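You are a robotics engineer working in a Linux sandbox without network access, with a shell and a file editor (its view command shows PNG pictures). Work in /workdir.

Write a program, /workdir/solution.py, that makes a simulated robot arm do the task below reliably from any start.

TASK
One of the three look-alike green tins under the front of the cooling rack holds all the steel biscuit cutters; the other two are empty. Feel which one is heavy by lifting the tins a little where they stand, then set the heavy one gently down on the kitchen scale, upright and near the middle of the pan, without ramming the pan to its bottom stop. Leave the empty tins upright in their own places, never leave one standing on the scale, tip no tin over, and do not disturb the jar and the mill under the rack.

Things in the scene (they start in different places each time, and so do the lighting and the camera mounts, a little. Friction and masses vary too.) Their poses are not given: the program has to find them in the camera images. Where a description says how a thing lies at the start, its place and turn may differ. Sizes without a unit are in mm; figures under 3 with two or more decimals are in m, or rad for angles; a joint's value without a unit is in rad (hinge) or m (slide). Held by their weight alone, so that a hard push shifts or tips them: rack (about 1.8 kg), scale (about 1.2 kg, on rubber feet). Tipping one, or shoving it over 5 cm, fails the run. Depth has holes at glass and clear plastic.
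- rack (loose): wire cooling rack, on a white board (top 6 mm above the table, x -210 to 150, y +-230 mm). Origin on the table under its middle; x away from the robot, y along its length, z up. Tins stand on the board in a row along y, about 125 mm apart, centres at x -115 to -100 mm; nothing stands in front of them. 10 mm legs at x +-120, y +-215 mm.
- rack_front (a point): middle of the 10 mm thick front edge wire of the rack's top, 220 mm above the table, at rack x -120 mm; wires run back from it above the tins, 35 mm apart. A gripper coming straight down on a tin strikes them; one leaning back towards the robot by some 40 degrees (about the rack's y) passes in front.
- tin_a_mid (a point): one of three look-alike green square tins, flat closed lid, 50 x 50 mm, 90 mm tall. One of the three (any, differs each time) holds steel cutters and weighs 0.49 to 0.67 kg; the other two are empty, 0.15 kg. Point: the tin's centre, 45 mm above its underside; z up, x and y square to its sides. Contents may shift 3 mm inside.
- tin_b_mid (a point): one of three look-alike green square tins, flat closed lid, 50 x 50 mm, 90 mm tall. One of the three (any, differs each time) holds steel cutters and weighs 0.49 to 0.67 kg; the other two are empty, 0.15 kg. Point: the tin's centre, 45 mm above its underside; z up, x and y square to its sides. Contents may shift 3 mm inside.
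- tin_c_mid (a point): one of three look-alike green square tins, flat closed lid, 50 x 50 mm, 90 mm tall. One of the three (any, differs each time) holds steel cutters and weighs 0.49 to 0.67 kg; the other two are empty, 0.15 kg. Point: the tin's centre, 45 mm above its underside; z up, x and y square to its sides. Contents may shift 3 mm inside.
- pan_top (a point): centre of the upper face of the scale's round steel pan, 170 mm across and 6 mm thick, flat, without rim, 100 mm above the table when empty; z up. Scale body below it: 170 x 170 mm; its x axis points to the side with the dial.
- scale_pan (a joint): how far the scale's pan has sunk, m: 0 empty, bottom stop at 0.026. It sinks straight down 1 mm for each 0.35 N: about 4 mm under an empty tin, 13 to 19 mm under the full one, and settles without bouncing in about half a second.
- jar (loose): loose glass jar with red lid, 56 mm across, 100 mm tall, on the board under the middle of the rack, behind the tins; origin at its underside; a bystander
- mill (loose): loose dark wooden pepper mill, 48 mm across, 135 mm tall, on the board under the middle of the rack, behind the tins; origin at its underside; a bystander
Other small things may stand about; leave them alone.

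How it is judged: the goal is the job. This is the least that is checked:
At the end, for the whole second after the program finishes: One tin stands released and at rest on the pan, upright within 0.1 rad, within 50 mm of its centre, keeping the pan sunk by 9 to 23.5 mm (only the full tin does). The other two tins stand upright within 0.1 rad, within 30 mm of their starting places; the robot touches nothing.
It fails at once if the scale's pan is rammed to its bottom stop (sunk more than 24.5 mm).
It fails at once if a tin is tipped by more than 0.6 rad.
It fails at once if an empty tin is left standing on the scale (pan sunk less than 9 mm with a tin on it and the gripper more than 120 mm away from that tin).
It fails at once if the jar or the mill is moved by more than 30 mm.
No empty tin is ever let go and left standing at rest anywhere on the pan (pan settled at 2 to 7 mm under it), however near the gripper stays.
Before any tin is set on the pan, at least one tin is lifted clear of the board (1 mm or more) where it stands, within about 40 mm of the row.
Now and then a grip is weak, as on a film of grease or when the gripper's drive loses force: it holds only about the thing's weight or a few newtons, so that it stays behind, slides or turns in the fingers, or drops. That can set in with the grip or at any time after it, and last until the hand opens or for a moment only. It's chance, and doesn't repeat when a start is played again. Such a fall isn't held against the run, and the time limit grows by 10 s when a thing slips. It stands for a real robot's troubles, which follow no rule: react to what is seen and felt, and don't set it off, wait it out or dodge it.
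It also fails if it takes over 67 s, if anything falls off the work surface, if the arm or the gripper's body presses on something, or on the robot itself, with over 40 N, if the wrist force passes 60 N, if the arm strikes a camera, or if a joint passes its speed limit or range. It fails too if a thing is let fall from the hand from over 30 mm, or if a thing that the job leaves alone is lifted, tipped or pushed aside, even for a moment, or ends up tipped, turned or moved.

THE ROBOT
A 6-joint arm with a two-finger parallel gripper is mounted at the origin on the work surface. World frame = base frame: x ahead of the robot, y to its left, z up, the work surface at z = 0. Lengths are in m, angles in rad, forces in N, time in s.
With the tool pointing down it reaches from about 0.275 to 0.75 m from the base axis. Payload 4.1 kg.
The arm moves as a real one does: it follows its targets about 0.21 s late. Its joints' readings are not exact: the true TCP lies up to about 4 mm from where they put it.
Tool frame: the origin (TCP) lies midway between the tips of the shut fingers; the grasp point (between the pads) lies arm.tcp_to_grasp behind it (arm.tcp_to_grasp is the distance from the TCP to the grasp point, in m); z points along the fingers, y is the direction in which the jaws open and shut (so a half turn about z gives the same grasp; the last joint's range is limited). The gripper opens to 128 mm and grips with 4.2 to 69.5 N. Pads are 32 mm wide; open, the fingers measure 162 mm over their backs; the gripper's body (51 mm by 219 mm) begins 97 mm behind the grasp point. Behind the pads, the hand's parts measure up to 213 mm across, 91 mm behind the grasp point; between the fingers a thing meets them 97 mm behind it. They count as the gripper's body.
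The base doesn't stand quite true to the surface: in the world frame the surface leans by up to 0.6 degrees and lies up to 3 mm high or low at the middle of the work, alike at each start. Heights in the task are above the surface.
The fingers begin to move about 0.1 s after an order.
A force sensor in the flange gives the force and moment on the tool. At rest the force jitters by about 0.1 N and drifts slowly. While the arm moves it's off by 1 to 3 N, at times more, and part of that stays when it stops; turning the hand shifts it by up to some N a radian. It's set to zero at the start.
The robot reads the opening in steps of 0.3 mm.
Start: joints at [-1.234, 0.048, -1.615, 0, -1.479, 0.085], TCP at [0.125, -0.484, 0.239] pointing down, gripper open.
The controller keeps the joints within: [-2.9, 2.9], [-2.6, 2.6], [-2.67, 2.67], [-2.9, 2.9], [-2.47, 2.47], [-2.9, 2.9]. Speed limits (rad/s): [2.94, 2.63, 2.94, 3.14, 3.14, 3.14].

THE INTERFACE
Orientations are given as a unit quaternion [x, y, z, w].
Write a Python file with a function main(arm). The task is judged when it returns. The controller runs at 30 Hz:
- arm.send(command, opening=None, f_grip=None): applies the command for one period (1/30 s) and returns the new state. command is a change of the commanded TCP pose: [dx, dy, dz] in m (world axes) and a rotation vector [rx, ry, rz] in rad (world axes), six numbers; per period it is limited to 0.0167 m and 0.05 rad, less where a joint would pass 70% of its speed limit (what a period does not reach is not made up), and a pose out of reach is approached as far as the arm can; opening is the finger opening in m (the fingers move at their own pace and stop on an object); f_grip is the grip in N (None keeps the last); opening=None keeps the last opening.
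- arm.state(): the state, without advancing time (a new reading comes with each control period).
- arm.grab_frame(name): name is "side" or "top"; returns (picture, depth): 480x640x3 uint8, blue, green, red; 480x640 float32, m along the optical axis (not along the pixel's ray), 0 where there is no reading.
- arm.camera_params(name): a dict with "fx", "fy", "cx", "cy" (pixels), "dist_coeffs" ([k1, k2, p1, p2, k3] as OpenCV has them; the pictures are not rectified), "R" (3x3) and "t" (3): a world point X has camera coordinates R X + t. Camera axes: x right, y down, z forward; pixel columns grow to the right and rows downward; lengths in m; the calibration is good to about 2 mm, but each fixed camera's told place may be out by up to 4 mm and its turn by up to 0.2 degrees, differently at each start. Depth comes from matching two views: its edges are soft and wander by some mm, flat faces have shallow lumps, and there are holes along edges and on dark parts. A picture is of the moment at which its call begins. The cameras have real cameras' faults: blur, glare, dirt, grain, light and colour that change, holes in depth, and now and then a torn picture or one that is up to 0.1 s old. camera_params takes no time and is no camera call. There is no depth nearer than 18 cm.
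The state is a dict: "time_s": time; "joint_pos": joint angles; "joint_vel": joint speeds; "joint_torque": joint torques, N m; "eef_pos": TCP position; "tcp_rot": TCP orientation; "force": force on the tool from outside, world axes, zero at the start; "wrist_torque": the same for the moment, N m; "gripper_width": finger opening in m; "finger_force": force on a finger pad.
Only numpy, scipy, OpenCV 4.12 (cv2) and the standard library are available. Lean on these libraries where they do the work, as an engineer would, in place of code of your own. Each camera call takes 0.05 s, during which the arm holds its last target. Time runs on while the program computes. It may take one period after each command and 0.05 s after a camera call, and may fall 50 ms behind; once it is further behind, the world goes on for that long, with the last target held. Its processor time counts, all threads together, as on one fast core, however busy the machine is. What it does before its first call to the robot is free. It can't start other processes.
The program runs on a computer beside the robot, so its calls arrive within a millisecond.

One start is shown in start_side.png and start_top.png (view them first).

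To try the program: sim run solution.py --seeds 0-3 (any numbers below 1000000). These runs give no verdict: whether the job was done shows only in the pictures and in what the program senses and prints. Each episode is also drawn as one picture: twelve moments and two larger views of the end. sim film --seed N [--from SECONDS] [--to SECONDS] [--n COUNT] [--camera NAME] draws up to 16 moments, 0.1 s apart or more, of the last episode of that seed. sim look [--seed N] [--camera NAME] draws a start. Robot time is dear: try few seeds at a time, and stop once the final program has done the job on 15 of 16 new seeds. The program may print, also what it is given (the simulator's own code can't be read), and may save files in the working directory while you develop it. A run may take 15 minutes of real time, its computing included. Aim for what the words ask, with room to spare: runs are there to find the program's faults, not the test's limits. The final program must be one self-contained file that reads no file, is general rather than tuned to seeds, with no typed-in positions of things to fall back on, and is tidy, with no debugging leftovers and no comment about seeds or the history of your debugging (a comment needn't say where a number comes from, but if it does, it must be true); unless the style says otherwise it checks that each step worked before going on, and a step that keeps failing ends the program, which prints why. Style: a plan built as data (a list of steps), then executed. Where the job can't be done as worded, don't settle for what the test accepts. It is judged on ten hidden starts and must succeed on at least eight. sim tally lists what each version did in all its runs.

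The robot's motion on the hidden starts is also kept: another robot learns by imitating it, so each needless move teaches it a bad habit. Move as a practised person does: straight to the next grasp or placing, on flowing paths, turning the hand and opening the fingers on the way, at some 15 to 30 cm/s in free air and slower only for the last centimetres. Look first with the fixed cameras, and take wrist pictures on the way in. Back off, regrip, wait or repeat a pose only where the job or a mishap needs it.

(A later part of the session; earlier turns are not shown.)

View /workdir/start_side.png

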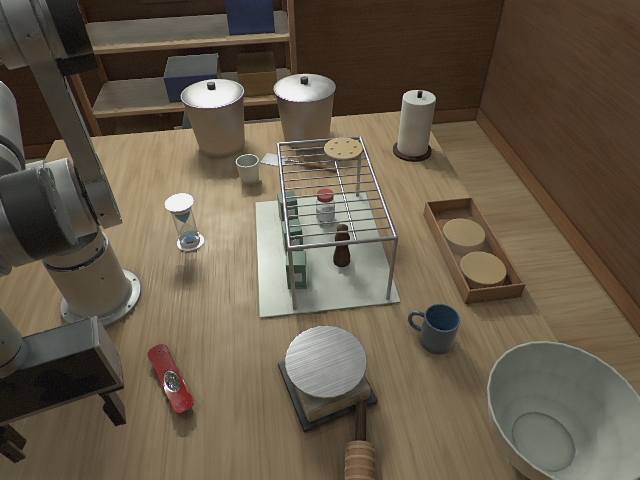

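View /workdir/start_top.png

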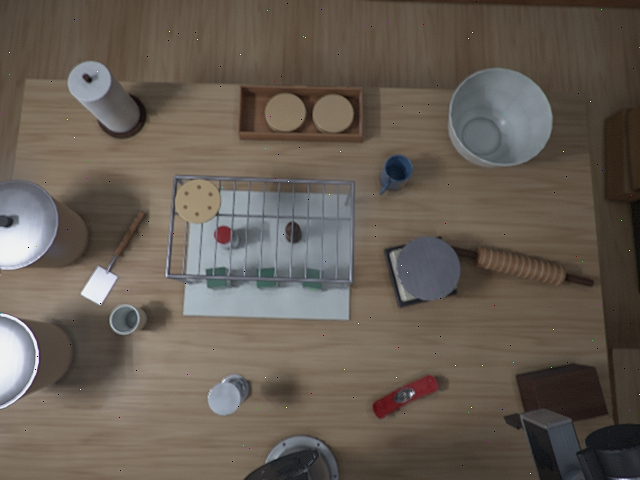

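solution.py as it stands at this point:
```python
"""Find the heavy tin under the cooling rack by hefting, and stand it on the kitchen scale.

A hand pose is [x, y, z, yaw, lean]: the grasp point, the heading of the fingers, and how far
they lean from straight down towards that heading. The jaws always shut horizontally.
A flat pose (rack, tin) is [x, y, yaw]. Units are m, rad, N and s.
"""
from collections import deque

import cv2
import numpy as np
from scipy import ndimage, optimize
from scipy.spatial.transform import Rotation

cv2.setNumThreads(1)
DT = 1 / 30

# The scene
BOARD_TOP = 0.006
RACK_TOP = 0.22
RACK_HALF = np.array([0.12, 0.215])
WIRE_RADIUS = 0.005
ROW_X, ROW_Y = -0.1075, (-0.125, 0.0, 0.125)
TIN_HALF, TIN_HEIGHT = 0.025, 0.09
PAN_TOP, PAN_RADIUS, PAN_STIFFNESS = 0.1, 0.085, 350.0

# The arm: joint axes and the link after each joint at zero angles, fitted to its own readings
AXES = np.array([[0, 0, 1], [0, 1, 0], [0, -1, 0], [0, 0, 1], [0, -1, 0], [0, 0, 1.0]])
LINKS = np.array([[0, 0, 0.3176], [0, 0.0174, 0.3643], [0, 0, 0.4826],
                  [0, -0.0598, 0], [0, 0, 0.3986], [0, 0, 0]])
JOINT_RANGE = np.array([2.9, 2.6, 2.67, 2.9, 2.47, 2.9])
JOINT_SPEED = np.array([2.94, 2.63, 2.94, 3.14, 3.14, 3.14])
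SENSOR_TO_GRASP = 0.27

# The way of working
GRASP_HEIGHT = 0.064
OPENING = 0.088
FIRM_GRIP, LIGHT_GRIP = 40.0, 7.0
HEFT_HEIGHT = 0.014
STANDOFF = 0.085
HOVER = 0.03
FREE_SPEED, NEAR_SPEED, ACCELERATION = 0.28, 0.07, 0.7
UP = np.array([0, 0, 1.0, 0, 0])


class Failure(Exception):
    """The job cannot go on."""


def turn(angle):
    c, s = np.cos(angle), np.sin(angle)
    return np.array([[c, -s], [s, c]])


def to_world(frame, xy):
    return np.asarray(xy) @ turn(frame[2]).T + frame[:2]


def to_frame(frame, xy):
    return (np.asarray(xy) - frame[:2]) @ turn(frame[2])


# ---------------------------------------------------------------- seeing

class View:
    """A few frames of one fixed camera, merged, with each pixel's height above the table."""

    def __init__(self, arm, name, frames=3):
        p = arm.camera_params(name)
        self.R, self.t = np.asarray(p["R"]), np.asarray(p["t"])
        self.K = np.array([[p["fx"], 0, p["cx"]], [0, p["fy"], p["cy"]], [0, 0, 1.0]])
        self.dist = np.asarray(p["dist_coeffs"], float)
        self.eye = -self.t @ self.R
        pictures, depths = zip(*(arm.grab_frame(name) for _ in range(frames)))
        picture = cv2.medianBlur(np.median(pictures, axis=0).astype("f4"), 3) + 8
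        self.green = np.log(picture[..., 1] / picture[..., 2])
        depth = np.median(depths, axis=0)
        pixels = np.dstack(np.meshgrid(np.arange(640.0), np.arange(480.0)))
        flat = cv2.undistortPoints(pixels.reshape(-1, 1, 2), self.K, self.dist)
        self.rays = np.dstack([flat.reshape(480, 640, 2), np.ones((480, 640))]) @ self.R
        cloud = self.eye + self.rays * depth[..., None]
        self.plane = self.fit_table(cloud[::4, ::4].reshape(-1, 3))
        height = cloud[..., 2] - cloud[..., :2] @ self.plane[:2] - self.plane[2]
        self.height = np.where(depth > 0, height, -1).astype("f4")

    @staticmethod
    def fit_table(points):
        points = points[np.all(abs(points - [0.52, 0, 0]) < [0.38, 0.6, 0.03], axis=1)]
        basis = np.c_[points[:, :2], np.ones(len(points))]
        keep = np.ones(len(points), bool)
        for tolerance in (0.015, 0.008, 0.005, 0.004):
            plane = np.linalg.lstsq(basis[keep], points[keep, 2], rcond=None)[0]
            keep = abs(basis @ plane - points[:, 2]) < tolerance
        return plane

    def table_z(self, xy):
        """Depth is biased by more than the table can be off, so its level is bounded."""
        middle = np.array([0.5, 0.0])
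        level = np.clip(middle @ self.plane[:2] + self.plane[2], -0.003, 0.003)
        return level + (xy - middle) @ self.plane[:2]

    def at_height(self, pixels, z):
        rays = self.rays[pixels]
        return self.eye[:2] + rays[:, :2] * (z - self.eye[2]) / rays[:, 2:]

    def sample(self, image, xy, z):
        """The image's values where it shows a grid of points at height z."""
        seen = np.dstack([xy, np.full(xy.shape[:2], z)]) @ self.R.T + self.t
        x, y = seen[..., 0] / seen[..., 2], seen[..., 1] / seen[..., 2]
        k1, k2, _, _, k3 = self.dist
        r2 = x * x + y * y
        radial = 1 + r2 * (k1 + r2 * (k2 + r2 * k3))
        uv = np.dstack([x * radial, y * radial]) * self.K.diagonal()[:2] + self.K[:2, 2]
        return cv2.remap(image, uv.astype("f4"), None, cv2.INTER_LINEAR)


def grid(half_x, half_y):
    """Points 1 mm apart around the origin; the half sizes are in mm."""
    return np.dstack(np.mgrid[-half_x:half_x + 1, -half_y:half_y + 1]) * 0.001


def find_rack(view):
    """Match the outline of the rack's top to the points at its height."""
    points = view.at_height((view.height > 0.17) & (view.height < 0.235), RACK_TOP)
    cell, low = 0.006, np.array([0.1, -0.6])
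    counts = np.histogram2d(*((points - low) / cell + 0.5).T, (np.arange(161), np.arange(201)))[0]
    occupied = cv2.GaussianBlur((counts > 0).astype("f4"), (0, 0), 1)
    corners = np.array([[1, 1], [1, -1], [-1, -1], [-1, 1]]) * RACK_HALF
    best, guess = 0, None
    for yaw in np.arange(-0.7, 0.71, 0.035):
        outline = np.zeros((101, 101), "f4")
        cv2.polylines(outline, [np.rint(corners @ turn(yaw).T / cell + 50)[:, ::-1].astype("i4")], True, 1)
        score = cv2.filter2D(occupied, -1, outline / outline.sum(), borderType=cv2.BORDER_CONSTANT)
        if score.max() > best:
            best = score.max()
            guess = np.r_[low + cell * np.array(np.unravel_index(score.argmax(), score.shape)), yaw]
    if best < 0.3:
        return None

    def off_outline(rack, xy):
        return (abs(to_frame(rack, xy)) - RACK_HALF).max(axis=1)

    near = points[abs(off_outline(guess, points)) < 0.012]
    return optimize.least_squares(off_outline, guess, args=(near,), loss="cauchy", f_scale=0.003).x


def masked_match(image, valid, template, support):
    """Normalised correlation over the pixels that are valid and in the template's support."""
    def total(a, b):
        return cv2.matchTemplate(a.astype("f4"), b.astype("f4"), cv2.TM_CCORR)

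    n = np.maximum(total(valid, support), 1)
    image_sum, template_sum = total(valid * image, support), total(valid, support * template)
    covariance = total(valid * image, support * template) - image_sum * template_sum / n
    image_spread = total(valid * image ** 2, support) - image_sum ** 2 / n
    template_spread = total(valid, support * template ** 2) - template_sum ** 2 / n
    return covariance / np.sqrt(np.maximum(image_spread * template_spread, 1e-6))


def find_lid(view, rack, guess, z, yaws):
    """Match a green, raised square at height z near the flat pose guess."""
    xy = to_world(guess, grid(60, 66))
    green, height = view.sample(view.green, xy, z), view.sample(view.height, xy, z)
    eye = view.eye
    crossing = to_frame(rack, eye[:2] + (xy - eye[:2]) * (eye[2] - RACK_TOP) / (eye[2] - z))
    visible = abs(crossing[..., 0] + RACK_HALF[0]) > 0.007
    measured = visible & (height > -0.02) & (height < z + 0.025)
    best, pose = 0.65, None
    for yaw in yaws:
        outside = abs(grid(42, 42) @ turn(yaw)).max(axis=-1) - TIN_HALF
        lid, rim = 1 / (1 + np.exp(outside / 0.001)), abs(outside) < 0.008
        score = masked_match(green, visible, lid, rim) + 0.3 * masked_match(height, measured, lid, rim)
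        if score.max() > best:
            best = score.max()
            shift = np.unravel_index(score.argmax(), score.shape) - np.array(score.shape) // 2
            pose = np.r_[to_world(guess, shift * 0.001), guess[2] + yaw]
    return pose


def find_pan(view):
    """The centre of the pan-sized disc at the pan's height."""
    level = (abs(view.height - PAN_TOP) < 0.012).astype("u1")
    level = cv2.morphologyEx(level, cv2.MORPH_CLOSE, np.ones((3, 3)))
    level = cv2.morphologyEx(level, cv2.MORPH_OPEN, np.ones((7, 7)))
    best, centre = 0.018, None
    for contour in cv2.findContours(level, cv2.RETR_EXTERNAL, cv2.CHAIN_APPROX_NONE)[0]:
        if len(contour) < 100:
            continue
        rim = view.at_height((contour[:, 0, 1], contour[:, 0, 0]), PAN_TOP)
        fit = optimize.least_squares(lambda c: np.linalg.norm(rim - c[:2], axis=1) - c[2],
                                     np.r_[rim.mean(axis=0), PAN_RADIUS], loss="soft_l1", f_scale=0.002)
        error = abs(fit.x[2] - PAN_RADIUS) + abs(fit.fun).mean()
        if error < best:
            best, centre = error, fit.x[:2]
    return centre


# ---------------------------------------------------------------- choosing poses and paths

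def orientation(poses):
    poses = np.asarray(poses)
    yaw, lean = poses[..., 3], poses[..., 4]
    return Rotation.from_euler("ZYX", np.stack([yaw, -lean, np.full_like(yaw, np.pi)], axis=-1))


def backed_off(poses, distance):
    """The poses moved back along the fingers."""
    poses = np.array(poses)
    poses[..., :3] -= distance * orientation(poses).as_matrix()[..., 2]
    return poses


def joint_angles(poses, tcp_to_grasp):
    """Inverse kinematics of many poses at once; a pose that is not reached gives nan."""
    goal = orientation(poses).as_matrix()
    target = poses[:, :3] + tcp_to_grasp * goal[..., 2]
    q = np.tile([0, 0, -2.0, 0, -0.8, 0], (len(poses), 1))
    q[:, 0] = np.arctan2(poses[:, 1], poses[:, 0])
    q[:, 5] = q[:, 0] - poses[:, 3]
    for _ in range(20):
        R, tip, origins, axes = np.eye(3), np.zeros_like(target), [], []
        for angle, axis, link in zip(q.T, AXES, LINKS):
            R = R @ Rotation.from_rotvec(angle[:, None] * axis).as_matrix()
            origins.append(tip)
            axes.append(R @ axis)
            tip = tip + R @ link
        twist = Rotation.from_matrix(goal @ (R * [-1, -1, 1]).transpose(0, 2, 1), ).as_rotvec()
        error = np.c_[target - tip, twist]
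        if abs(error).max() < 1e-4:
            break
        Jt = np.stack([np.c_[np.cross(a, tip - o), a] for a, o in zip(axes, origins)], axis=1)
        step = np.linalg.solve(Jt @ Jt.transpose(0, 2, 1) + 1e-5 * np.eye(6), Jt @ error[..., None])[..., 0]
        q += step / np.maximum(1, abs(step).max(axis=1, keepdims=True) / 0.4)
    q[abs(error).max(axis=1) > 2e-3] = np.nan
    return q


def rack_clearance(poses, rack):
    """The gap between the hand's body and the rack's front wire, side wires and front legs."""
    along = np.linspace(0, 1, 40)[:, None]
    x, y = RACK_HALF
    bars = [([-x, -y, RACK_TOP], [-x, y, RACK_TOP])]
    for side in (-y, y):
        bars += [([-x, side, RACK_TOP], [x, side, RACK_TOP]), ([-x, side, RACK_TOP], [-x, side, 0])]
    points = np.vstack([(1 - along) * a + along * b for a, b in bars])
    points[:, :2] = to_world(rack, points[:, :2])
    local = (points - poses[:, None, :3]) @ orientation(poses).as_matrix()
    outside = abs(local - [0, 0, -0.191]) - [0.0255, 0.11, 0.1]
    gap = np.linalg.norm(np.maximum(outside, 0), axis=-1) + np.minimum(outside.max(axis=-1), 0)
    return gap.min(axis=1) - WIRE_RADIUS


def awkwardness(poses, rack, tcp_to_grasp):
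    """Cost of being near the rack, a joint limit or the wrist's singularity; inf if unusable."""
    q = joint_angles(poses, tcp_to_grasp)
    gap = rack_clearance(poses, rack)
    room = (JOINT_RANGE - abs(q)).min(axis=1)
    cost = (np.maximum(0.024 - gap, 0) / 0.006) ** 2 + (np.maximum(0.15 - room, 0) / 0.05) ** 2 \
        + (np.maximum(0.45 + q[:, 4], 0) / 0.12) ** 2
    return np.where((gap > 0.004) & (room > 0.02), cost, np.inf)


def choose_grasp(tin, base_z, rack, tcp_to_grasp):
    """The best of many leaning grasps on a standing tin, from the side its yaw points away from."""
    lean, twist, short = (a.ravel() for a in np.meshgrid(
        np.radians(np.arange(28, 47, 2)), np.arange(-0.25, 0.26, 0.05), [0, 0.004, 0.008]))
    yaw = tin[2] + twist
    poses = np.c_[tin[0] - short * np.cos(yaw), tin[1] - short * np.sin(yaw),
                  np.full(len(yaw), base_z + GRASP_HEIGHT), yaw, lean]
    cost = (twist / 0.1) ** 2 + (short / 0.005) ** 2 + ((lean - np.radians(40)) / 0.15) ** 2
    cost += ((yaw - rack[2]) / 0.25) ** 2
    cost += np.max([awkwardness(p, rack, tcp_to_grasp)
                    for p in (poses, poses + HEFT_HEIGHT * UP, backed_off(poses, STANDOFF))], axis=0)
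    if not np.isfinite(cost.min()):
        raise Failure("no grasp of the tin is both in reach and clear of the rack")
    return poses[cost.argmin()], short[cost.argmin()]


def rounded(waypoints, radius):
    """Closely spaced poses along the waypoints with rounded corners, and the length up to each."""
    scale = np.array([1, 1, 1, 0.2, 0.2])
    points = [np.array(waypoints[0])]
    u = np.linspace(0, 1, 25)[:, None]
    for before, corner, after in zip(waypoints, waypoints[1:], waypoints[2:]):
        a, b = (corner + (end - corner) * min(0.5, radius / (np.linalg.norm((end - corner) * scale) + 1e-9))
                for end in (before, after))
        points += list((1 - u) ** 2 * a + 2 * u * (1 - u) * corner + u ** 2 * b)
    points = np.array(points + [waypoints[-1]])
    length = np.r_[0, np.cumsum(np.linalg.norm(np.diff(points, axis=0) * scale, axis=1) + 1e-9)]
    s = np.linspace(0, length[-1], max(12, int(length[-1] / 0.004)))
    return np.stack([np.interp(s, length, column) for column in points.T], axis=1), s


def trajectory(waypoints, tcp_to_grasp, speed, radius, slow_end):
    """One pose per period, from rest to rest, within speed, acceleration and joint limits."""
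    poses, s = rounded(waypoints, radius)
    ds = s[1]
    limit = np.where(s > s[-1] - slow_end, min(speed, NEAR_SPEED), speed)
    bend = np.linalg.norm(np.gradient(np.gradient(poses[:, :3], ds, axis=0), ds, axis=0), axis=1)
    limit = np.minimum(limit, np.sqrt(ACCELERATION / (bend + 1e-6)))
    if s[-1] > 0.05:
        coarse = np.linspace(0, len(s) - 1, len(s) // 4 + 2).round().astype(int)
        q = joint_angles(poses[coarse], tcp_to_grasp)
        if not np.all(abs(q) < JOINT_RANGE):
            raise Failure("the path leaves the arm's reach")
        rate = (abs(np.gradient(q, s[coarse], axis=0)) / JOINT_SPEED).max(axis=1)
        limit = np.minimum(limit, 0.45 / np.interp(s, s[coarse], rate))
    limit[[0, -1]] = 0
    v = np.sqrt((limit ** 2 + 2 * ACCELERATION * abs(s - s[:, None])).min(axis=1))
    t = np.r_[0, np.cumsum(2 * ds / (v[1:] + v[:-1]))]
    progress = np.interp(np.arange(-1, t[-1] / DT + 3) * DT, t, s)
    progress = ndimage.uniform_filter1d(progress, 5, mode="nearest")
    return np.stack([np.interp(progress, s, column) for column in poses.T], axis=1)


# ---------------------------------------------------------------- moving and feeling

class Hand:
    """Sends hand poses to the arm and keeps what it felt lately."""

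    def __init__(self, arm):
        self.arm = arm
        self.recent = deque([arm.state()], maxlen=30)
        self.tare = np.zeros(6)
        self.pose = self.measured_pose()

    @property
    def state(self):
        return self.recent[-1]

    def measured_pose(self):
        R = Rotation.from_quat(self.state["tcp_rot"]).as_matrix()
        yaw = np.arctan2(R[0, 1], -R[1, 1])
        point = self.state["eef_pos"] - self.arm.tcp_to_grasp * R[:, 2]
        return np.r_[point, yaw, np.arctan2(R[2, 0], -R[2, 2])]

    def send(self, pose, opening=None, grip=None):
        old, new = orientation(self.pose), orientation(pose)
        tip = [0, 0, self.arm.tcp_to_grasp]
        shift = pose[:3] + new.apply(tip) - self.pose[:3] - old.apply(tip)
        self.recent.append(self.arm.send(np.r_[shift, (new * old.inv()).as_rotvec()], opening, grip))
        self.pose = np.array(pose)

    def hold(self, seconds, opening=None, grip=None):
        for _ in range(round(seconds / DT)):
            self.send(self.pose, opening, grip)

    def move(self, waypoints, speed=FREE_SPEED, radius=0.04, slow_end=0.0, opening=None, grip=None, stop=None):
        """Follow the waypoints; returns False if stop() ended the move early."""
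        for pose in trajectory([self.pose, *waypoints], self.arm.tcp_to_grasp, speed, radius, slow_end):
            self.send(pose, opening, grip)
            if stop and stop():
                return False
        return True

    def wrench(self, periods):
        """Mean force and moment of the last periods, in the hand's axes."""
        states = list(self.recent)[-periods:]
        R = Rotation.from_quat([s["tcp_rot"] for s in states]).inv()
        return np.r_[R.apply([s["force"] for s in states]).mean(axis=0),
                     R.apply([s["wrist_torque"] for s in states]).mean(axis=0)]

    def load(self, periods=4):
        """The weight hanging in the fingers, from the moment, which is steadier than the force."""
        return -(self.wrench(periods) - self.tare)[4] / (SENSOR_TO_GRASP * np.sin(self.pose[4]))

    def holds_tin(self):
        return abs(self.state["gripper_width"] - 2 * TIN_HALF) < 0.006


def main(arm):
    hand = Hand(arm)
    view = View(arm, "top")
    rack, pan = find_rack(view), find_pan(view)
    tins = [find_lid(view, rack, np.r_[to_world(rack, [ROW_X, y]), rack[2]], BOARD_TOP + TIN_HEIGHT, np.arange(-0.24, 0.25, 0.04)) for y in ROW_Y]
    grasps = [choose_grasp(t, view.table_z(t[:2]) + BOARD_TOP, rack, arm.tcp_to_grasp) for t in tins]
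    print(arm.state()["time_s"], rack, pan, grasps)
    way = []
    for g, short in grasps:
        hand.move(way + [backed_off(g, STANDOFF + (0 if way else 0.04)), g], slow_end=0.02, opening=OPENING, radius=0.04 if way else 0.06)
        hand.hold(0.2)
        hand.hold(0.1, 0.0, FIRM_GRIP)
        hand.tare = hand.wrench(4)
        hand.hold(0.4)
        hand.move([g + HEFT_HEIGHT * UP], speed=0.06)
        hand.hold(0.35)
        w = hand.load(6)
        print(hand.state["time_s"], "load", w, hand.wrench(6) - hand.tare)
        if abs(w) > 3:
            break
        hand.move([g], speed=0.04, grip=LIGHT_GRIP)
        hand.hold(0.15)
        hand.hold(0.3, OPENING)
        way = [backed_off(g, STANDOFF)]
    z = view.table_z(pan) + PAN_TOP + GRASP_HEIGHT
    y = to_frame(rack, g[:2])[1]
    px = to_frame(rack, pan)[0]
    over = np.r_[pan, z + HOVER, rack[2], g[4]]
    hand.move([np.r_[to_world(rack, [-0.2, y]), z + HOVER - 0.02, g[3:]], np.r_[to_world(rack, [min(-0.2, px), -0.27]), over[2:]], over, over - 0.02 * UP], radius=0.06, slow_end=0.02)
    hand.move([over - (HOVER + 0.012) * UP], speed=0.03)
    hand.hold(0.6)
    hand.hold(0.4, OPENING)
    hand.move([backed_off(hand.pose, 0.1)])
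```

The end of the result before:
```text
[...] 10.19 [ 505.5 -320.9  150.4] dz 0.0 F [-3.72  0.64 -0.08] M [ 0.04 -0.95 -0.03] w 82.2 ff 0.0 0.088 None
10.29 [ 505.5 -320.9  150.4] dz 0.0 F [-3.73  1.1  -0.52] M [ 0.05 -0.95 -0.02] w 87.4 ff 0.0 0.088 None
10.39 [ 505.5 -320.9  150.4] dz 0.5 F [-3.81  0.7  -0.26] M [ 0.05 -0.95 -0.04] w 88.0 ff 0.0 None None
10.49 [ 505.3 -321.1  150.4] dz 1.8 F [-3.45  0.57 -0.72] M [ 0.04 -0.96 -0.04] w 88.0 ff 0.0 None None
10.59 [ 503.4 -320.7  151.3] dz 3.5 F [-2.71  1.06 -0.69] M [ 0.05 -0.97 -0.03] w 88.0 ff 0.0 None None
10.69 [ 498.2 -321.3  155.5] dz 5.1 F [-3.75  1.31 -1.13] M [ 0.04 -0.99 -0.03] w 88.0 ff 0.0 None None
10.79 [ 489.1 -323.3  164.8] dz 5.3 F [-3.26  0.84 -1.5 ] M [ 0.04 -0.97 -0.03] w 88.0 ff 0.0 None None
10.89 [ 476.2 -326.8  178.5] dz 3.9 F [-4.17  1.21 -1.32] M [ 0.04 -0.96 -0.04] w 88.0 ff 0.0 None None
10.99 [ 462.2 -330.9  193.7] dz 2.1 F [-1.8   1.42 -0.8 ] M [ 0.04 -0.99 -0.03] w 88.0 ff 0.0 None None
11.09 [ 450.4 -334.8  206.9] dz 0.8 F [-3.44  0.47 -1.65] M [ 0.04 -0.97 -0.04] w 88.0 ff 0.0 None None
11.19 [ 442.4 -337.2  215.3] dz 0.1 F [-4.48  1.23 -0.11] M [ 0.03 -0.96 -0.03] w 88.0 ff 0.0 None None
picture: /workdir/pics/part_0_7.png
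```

```bash
cd /workdir; python3 - <<'E'
s=open('solution.py').read()
s=s[:s.index('def main(arm):')]
s=s.replace("from collections import deque\n","from collections import Counter, deque, namedtuple\nfrom dataclasses import dataclass\n")
s=s.replace("SENSOR_TO_GRASP = 0.27","SENSOR_TO_GRASP = 0.22")
s=s.replace("FIRM_GRIP, LIGHT_GRIP = 40.0, 7.0","FIRM_GRIP, LIGHT_GRIP = 40.0, 12.0")
s=s.replace("HOVER = 0.03\n","CLEAR_X, CLEAR_Y = -0.2, -0.27      # in the rack's frame: where a carried tin passes the rack\nCARRY_GAP, HOVER = 0.04, 0.025      # from the tin's underside to the pan\n")
s=s.replace("PAN_TOP, PAN_RADIUS,","EMPTY_WEIGHT, FULL_WEIGHT = (0.9, 2.1), (4.2, 7.5)      # what a clean heft may read\nPAN_TOP, PAN_RADIUS,")
s=s.replace("UP = np.array","TRIES = 4\nUP = np.array")
s=s.replace(".transpose(0, 2, 1), )",".transpose(0, 2, 1))")
s=s.replace('''def turn(angle):''','''class Mishap(Exception):
    """A step went wrong; plan is what to do from here on."""

    def __init__(self, reason, plan):
        super().__init__(reason)
        self.plan = plan


def turn(angle):''')
a=s.index('def rack_clearance'); b=s.index('def rounded')
s=s[:a]+'''def rack_points(rack):
    """Points along the rack's front wire, side wires and front legs."""
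    along = np.linspace(0, 1, 40)[:, None]
    x, y = RACK_HALF
    bars = [([-x, -y, RACK_TOP], [-x, y, RACK_TOP])]
    for side in (-y, y):
        bars += [([-x, side, RACK_TOP], [x, side, RACK_TOP]), ([-x, side, RACK_TOP], [-x, side, 0])]
    points = np.vstack([(1 - along) * a + along * b for a, b in bars])
    points[:, :2] = to_world(rack, points[:, :2])
    return points


def clearance(poses, obstacles):
    """The gap between the open hand and obstacle points, taken as thick as a rack wire."""
    local = (obstacles - poses[:, None, :3]) @ orientation(poses).as_matrix()
    gaps = []
    for middle, half in (([0, 0, -0.191], [0.0255, 0.11, 0.1]),
                         ([0, 0, -0.04], [0.016, OPENING / 2 + 0.017, 0.052])):
        outside = abs(local - middle) - half
        gaps.append(np.linalg.norm(np.maximum(outside, 0), axis=-1).min(axis=1))
    return np.minimum(*gaps) - WIRE_RADIUS


def easiest(cost, stages, obstacles, tcp_to_grasp):
    """The candidate that keeps best away from obstacles, joint limits and the wrist's singularity.

    stages holds, for each moment of the motion, the poses of all candidates."""
    worst = np.zeros(len(cost))
    for poses in stages:
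        q = joint_angles(poses, tcp_to_grasp)
        gap = clearance(poses, obstacles)
        room = (JOINT_RANGE - abs(q)).min(axis=1)
        awkward = (np.maximum(0.024 - gap, 0) / 0.006) ** 2 + (np.maximum(0.15 - room, 0) / 0.05) ** 2 \\
            + (np.maximum(0.45 + q[:, 4], 0) / 0.12) ** 2
        worst = np.maximum(worst, np.where((gap > 0.002) & (room > 0.02), awkward, np.inf))
    if not np.isfinite(worst.min()):
        raise Failure("no hand pose is both in reach and clear of the things around")
    return np.argmin(cost + worst)


def drawn_out(poses, rack):
    """The poses of a hand that has raised its tin to the pan's height, out from under the rack."""
    poses = np.array(poses)
    local = to_frame(rack, poses[..., :2])
    local[..., 0] = np.where(local[..., 1] > CLEAR_Y, np.minimum(local[..., 0], CLEAR_X), local[..., 0])
    poses[..., :2] = to_world(rack, local)
    poses[..., 2] = PAN_TOP + GRASP_HEIGHT + HOVER
    return poses


def choose_grasp(tin, headings, leans, rack, obstacles, tcp_to_grasp):
    """A leaning grasp above the centre of a standing tin, nearly square to one of the headings."""
    heading, lean, twist, short = (a.ravel() for a in np.meshgrid(
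        headings, np.radians(leans), np.arange(-0.25, 0.26, 0.05), [0, 0.004]))
    yaw = heading + twist
    poses = np.c_[tin.place[0] - short * np.cos(yaw), tin.place[1] - short * np.sin(yaw),
                  np.full(len(yaw), tin.base + GRASP_HEIGHT), yaw, lean]
    cost = (twist / 0.1) ** 2 + (short / 0.005) ** 2 + ((lean - np.radians(40)) / 0.15) ** 2
    cost += np.minimum(((yaw - rack[2]) / 0.25) ** 2, 3)
    stages = poses, poses + HEFT_HEIGHT * UP, backed_off(poses, STANDOFF), drawn_out(poses, rack)
    return poses[easiest(cost, stages, obstacles, tcp_to_grasp)]


def choose_placing(pan, held, obstacles, tcp_to_grasp):
    """The hand's pose as its tin meets the pan: the same lean, and no more turn than needed."""
    turns = np.arange(-1.5, 1.51, 0.1)
    poses = np.tile(np.r_[pan + [0, 0, GRASP_HEIGHT], held[3:]], (len(turns), 1))
    poses[:, 3] += turns
    stages = poses - 0.02 * UP, poses + CARRY_GAP * UP, backed_off(poses, STANDOFF)
    return poses[easiest((turns / 0.3) ** 2, stages, obstacles, tcp_to_grasp)]


'''+s[b:]
a=s.index('    def wrench(self')
s=s[:a]+'''    def wrench(self, periods):
        """Mean vertical force and mean moment about the jaws' axis over the last periods."""
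        states = list(self.recent)[-periods:]
        jaws = Rotation.from_quat(self.state["tcp_rot"]).as_matrix()[:, 1]
        return np.mean([[s["force"][2], s["wrist_torque"] @ jaws] for s in states], axis=0)

    def load(self, periods):
        """The weight borne by the fingers, from the force."""
        return (self.tare - self.wrench(periods))[0]

    def hanging_weight(self, periods):
        """The same from the moment: much steadier, but true only while the tin hangs free."""
        return (self.tare - self.wrench(periods))[1] / (SENSOR_TO_GRASP * np.sin(self.pose[4]))

    def holds_tin(self):
        return abs(self.state["gripper_width"] - 2 * TIN_HALF) < 0.006


# ---------------------------------------------------------------- the steps

@dataclass(eq=False)
class Tin:
    name: str
    place: np.ndarray               # flat pose
    base: float                     # z of its underside
    grasp: np.ndarray = None
    weight: float = None            # as last hefted
    heavy: bool = False
    on_pan: bool = False


class Job:
    """What is known of the scene, and the steps. Each step checks itself or raises a Mishap."""

    def __init__(self, arm):
        self.arm, self.hand = arm, Hand(arm)
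        self.home = self.hand.pose
        self.way_out = []           # waypoints that free the fingers of the tin they last left
        self.tins = []

    def survey(self, _):
        view = View(self.arm, "top")
        rack, pan = find_rack(view), find_pan(view)
        if rack is None or pan is None:
            raise Mishap("the rack or the scale's pan is not seen", FIRST_PLAN)
        tins = []
        for name, y in zip(("right", "middle", "left"), ROW_Y):
            guess = np.r_[to_world(rack, [ROW_X, y]), rack[2]]
            base = view.table_z(guess[:2]) + BOARD_TOP
            place = find_lid(view, rack, guess, base + TIN_HEIGHT, np.arange(-0.24, 0.25, 0.04))
            if place is None:
                raise Mishap(f"the {name} tin is not seen", FIRST_PLAN)
            tins.append(Tin(name, place, base))
        self.first_view, self.rack, self.tins = view, rack, tins
        self.pan = np.r_[pan, view.table_z(pan) + PAN_TOP]
        self.rack_points = rack_points(rack)
        for tin in tins:
            tin.grasp = choose_grasp(tin, tin.place[2], range(28, 47, 2), rack, self.rack_points,
                                     self.arm.tcp_to_grasp)

    def reach(self, tin):
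        hand = self.hand
        free_force = hand.state["force"]
        way_in = backed_off(tin.grasp, STANDOFF if self.way_out else STANDOFF + 0.03)
        waypoints, self.way_out = [*self.way_out, way_in, tin.grasp], []
        if not hand.move(waypoints, radius=0.04 if len(waypoints) > 2 else 0.06, slow_end=0.02, opening=OPENING,
                         stop=lambda: np.linalg.norm(hand.state["force"] - free_force) > 16):
            hand.pose = hand.measured_pose()
            raise Mishap("the hand met something on its way in", self.plan_from(tin, Job.find_again))

    def grip(self, tin):
        hand = self.hand
        hand.hold(0.13)
        hand.hold(0.17, 0.0, FIRM_GRIP)     # the fingers are still on their way: nothing is touched yet
        hand.tare = hand.wrench(5)
        for _ in range(20):
            hand.hold(DT)
            if hand.state["finger_force"] > FIRM_GRIP / 2:
                break
        hand.hold(DT)
        if not hand.holds_tin():
            raise Mishap("the fingers did not shut on a tin", self.plan_from(tin, Job.find_again))
        self.pick_z = hand.measured_pose()[2]

    def heft(self, tin):
        hand = self.hand
        hand.move([tin.grasp + (HEFT_HEIGHT + 0.02 * tin.on_pan) * UP], speed=0.06)
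        hand.hold(0.4)
        if not hand.holds_tin():
            raise Mishap("the tin fell from the fingers", self.plan_from(tin, Job.find_again))
        tin.weight = hand.hanging_weight(6)
        print(f"{tin.name} tin: {tin.weight:.1f} N")
        low, high = FULL_WEIGHT if tin.heavy or tin.weight > EMPTY_WEIGHT[1] else EMPTY_WEIGHT
        hangs_free = abs(hand.load(6) - tin.weight) < 1.5 and abs(hand.hanging_weight(2) - tin.weight) < 0.7
        if not (low < tin.weight < high and hangs_free and hand.state["finger_force"] > FIRM_GRIP / 2):
            raise Mishap("the tin does not hang firmly in the fingers", self.plan_from(tin, Job.let_go))
        tin.heavy = tin.weight > FULL_WEIGHT[0]

    def set_down(self, tin):
        """Lower the tin to where it stood and open; returns how far above that it was felt to land."""
        hand = self.hand
        hanging = hand.hanging_weight(4)

        def landed():
            return abs(hand.hanging_weight(2) - hanging) > 0.9

        early = 0.0
        if not hand.move([tin.grasp + 0.0005 * UP], speed=0.04, grip=LIGHT_GRIP, stop=landed):
            early = hand.measured_pose()[2] - self.pick_z
        hand.hold(0.1)
        hand.hold(0.23, OPENING)
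        return early

    def put_back(self, tin):
        """A light reading counts only if the tin was really up: a slipping full one lands early."""
        if self.set_down(tin) > 0.004:
            raise Mishap("the tin had slid in the fingers", self.plan_from(tin, Job.regrip))
        self.way_out = [backed_off(tin.grasp, STANDOFF)]

    def let_go(self, tin):
        self.set_down(tin)
        self.regrip(tin)

    def regrip(self, tin):
        self.hand.move([tin.grasp], speed=NEAR_SPEED)

    def no_heavy_tin(self, _):
        raise Mishap("all three tins felt empty", self.plan_from(self.tins[0], Job.reach))

    def carry(self, tin):
        hand = self.hand
        self.placing = choose_placing(self.pan, hand.pose, self.rack_points, self.arm.tcp_to_grasp)
        above = self.placing + CARRY_GAP * UP
        waypoints = [above, self.placing + HOVER * UP]
        if to_frame(self.rack, hand.pose[:2])[1] > CLEAR_Y:
            corner = [min(CLEAR_X, to_frame(self.rack, self.pan[:2])[0]), CLEAR_Y]
            waypoints.insert(0, np.r_[to_world(self.rack, corner), above[2], (hand.pose[3:] + above[3:]) / 2])
        clear = drawn_out(hand.pose, self.rack)
        if clear[2] > hand.pose[2] + 0.01:
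            waypoints.insert(0, clear)

        def lost():
            return not hand.holds_tin() or hand.hanging_weight(3) < 0.45 * tin.weight

        if hand.move(waypoints, radius=0.06, stop=lost):
            return
        hand.hold(0.35)
        if lost():
            raise Mishap("the tin was lost on the way", self.plan_from(tin, Job.find_again))
        raise Mishap("the tin jerked in the fingers", self.delivery(tin))

    def lower(self, tin):
        """Sink with the pan until it bears most of the weight, allowing for the arm's lag."""
        hand, speed = self.hand, 0.0
        for _ in range(round(4 / DT)):
            load = hand.load(4)
            if load < 0.25 * tin.weight:
                hand.hold(0.1)
                return
            in_flight = hand.measured_pose()[2] - hand.pose[2]
            to_go = (load - 0.05 * tin.weight) / PAN_STIFFNESS - in_flight
            speed += 0.4 * (np.clip(to_go / 0.1, 0.003, 0.045) - speed)
            hand.send(hand.pose - speed * DT * UP)
            if hand.pose[2] < self.placing[2] - 0.028:
                break
        raise Failure("the pan does not take the tin's weight")

    def release(self, _):
        hand = self.hand
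        hand.hold(0.27, OPENING)
        if hand.state["gripper_width"] < 2 * TIN_HALF + 0.004:
            hand.hold(0.3)
        if hand.holds_tin():
            raise Failure("the fingers do not open")
        hand.move([backed_off(hand.pose, 0.12)])
        hand.hold(0.1)

    def check(self, tin):
        if not self.locate(tin):
            raise Mishap("the tin is not seen on the pan", self.plan_from(tin, Job.find_again))
        if not self.delivered(tin):
            raise Mishap("the tin does not stand in the middle of the pan", self.plan_from(tin, Job.reach))
        print(f"done: the {tin.name} tin stands {1000 * np.linalg.norm(tin.place[:2] - self.pan[:2]):.0f} mm "
              "from the middle of the pan")

    def delivered(self, tin):
        return tin.heavy and tin.on_pan and np.linalg.norm(tin.place[:2] - self.pan[:2]) < 0.035

    def find_again(self, tin):
        hand = self.hand
        hand.hold(0.3, OPENING)
        hand.move([backed_off(hand.pose, 0.12)])
        hand.hold(0.3)
        if not self.locate(tin):
            raise Failure("the tin is not seen")

    def locate(self, tin):
        view = View(self.arm, "top")
        base = self.pan[2] - tin.weight / PAN_STIFFNESS
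        place = find_lid(view, self.rack, np.r_[self.pan[:2], self.placing[3]], base + TIN_HEIGHT, np.arange(-0.24, 0.25, 0.08))
        if place is None:
            return False
        tin.place, tin.base, tin.on_pan = place, base, True
        return True

    def plan_from(self, tin, first):
        """The rest of the job, starting with the given step on the given tin."""
        steps = [Step(first, tin)]
        if first is Job.find_again:
            steps += [Step(Job.reach, tin, lambda: not self.delivered(tin))]
        later = self.tins[self.tins.index(tin) + 1:]
        for t in [tin, *later]:
            wanted = (lambda t=t: not self.delivered(t) and not any(o.heavy for o in self.tins if o is not t))
            steps += [Step(Job.reach, t, wanted)] if t is not tin else []
            steps += [Step(Job.grip, t, wanted), Step(Job.heft, t, wanted),
                      Step(Job.put_back, t, self.undecided)]
            steps += self.delivery(t, lambda t=t: t.heavy and not self.delivered(t))
        return steps + [Step(Job.no_heavy_tin, None, self.undecided)]

    def undecided(self):
        return not any(t.heavy for t in self.tins)

    def delivery(self, tin, when=None):
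        return [Step(a, tin, when) for a in (Job.carry, Job.lower, Job.release, Job.check)]


Step = namedtuple("Step", "action tin when", defaults=(None, None))
FIRST_PLAN = [Step(Job.survey)]


def execute(job, plan):
    plan, mishaps = deque(plan), Counter()
    while plan:
        step = plan.popleft()
        if step.when and not step.when():
            continue
        try:
            step.action(job, step.tin)
        except Mishap as mishap:
            print(f"{step.action.__name__}: {mishap}", job.hand.state["time_s"])
            mishaps[step.action, step.tin] += 1
            if mishaps[step.action, step.tin] >= TRIES:
                raise Failure(f"step '{step.action.__name__}' keeps failing: {mishap}") from None
            plan = deque(mishap.plan)


def main(arm):
    job = Job(arm)
    try:
        execute(job, FIRST_PLAN)
        execute(job, job.plan_from(job.tins[0], Job.reach))
    except Failure as failure:
        print(f"stopped: {failure}")
'''
s=s.replace("self.tare = np.zeros(6)","self.tare = np.zeros(2)")
open('solution.py','w').write(s)
E
cat > off2.py <<'E'
import solution as S, numpy as np
np.set_printoptions(precision=3,suppress=True,linewidth=200)
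rng=np.random.default_rng(0);bad=0;res=[]
for k in range(120):
    rack=np.array([rng.uniform(.6,.72),rng.uniform(.07,.22),rng.uniform(-.25,.25)])
    while True:
        pan=np.array([rng.uniform(.45,.62),rng.uniform(-.36,-.23),.104])
        if S.to_frame(rack,pan[:2])[1]<-.35:break
        rack[1]+=.002
    ob=S.rack_points(rack);prev=None;home=np.array([.125,-.484,.25,-1.318,0])
    try:
      for y in S.ROW_Y:
        t=S.Tin('a',np.r_[S.to_world(rack,[rng.uniform(-.115,-.1),y+rng.uniform(-.007,.007)]),rack[2]+rng.uniform(-.22,.22)],.009)
        g=S.choose_grasp(t,t.place[2],range(28,47,2),rack,ob,.0115)
        w=[home,S.backed_off(g,.115),g] if prev is None else [prev,S.backed_off(prev,.085),S.backed_off(g,.085),g]
        T1=S.trajectory(w,.0115,.28,.06 if prev is None else .04,.02)
        h=g+.014*S.UP;pl=S.choose_placing(pan,h,ob,.0115);ab=pl+.04*S.UP
        c=np.r_[S.to_world(rack,[min(-.2,S.to_frame(rack,pan[:2])[0]),-.27]),ab[2],(h[3:]+ab[3:])/2]
        T2=S.trajectory([h,S.drawn_out(h,rack),c,ab,pl+.025*S.UP],.0115,.28,.06,0)
        S.trajectory([pl-.015*S.UP,S.backed_off(pl-.015*S.UP,.12)],.0115,.28,.06,0)
        r=[]
        for T in(T1,T2):
            q=S.joint_angles(T,.0115); r+=[S.clearance(T,ob).min(),q[:,2].min(),q[:,4].max(),(abs(np.diff(q,axis=0))*30/S.JOINT_SPEED).max(),len(T)/30]
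        # finger vs tins on the reach
        res.append(r+[g[3]-t.place[2],pl[3]-g[3]]);prev=g
    except S.Failure as e: bad+=1;print(k,rack,y,e)
res=np.array(res);print(bad);print(np.percentile(res,[0,5,50,95,100],axis=0))
E
OMP_NUM_THREADS=1 python3 off2.py
```

```text
4 [ 0.654  0.189 -0.135] 0.125 the path leaves the arm's reach
10 [ 0.649  0.206 -0.228] 0.125 the path leaves the arm's reach
32 [0.669 0.155 0.218] 0.125 the path leaves the arm's reach
38 [0.623 0.187 0.184] 0.125 the path leaves the arm's reach
42 [0.685 0.118 0.195] 0.125 the path leaves the arm's reach
46 [ 0.609  0.075 -0.104] 0.125 the path leaves the arm's reach
48 [ 0.618  0.104 -0.023] 0.125 the path leaves the arm's reach
51 [0.604 0.218 0.159] 0.125 the path leaves the arm's reach
56 [ 0.645  0.12  -0.047] 0.125 the path leaves the arm's reach
58 [ 0.635  0.138 -0.227] 0.0 the path leaves the arm's reach
59 [ 0.639  0.198 -0.25 ] -0.125 the path leaves the arm's reach
64 [ 0.655  0.16  -0.236] 0.0 the path leaves the arm's reach
67 [ 0.615  0.166 -0.164] 0.0 the path leaves the arm's reach
71 [0.611 0.216 0.083] 0.125 the path leaves the arm's reach
75 [0.616 0.2   0.009] 0.125 the path leaves the arm's reach
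82 [ 0.639  0.207 -0.173] -0.125 the path leaves the arm's reach
83 [ 0.644  0.197 -0.249] -0.125 the path leaves the arm's reach
86 [ 0.62   0.083 -0.097] 0.125 the path leaves the arm's reach
91 [ 0.655  0.155 -0.236] 0.0 the path leaves the arm's reach
93 [ 0.668  0.115 -0.016] 0.125 the path leaves the arm's reach
94 [ 0.604  0.219 -0.127] 0.0 the path leaves the arm's reach
95 [ 0.662  0.105 -0.163] 0.125 the path leaves the arm's reach
97 [0.657 0.081 0.121] 0.125 the path leaves the arm's reach
99 [0.633 0.131 0.004] 0.125 the path leaves the arm's reach
101 [ 0.639  0.118 -0.235] 0.0 the path leaves the arm's reach
104 [ 0.644  0.134 -0.107] 0.125 the path leaves the arm's reach
109 [ 0.623  0.204 -0.173] 0.0 the path leaves the arm's reach
110 [0.645 0.146 0.076] 0.125 the path leaves the arm's reach
114 [0.601 0.184 0.231] 0.125 the path leaves the arm's reach
115 [ 0.604  0.149 -0.126] 0.0 the path leaves the arm's reach
116 [ 0.703  0.177 -0.176] 0.125 the path leaves the arm's reach
118 [ 0.706  0.115 -0.224] 0.125 the path leaves the arm's reach
32
[[ 0.013 -2.645 -0.679  0.157  1.867  0.013 -2.669 -0.68   0.323  2.    -0.2    0.   ]
 [ 0.017 -2.578 -0.551  0.227  1.9    0.016 -2.655 -0.595  0.386  2.167 -0.117  0.   ]
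 [ 0.021 -2.455 -0.381  0.343  2.067  0.021 -2.527 -0.434  0.453  2.833 -0.     0.   ]
 [ 0.028 -2.278 -0.288  0.478  3.733  0.036 -2.319 -0.337  0.461  3.678  0.05   0.   ]
 [ 0.031 -2.031 -0.244  0.505  3.9    0.047 -2.207 -0.25   0.468  4.033  0.1    0.2  ]]
```

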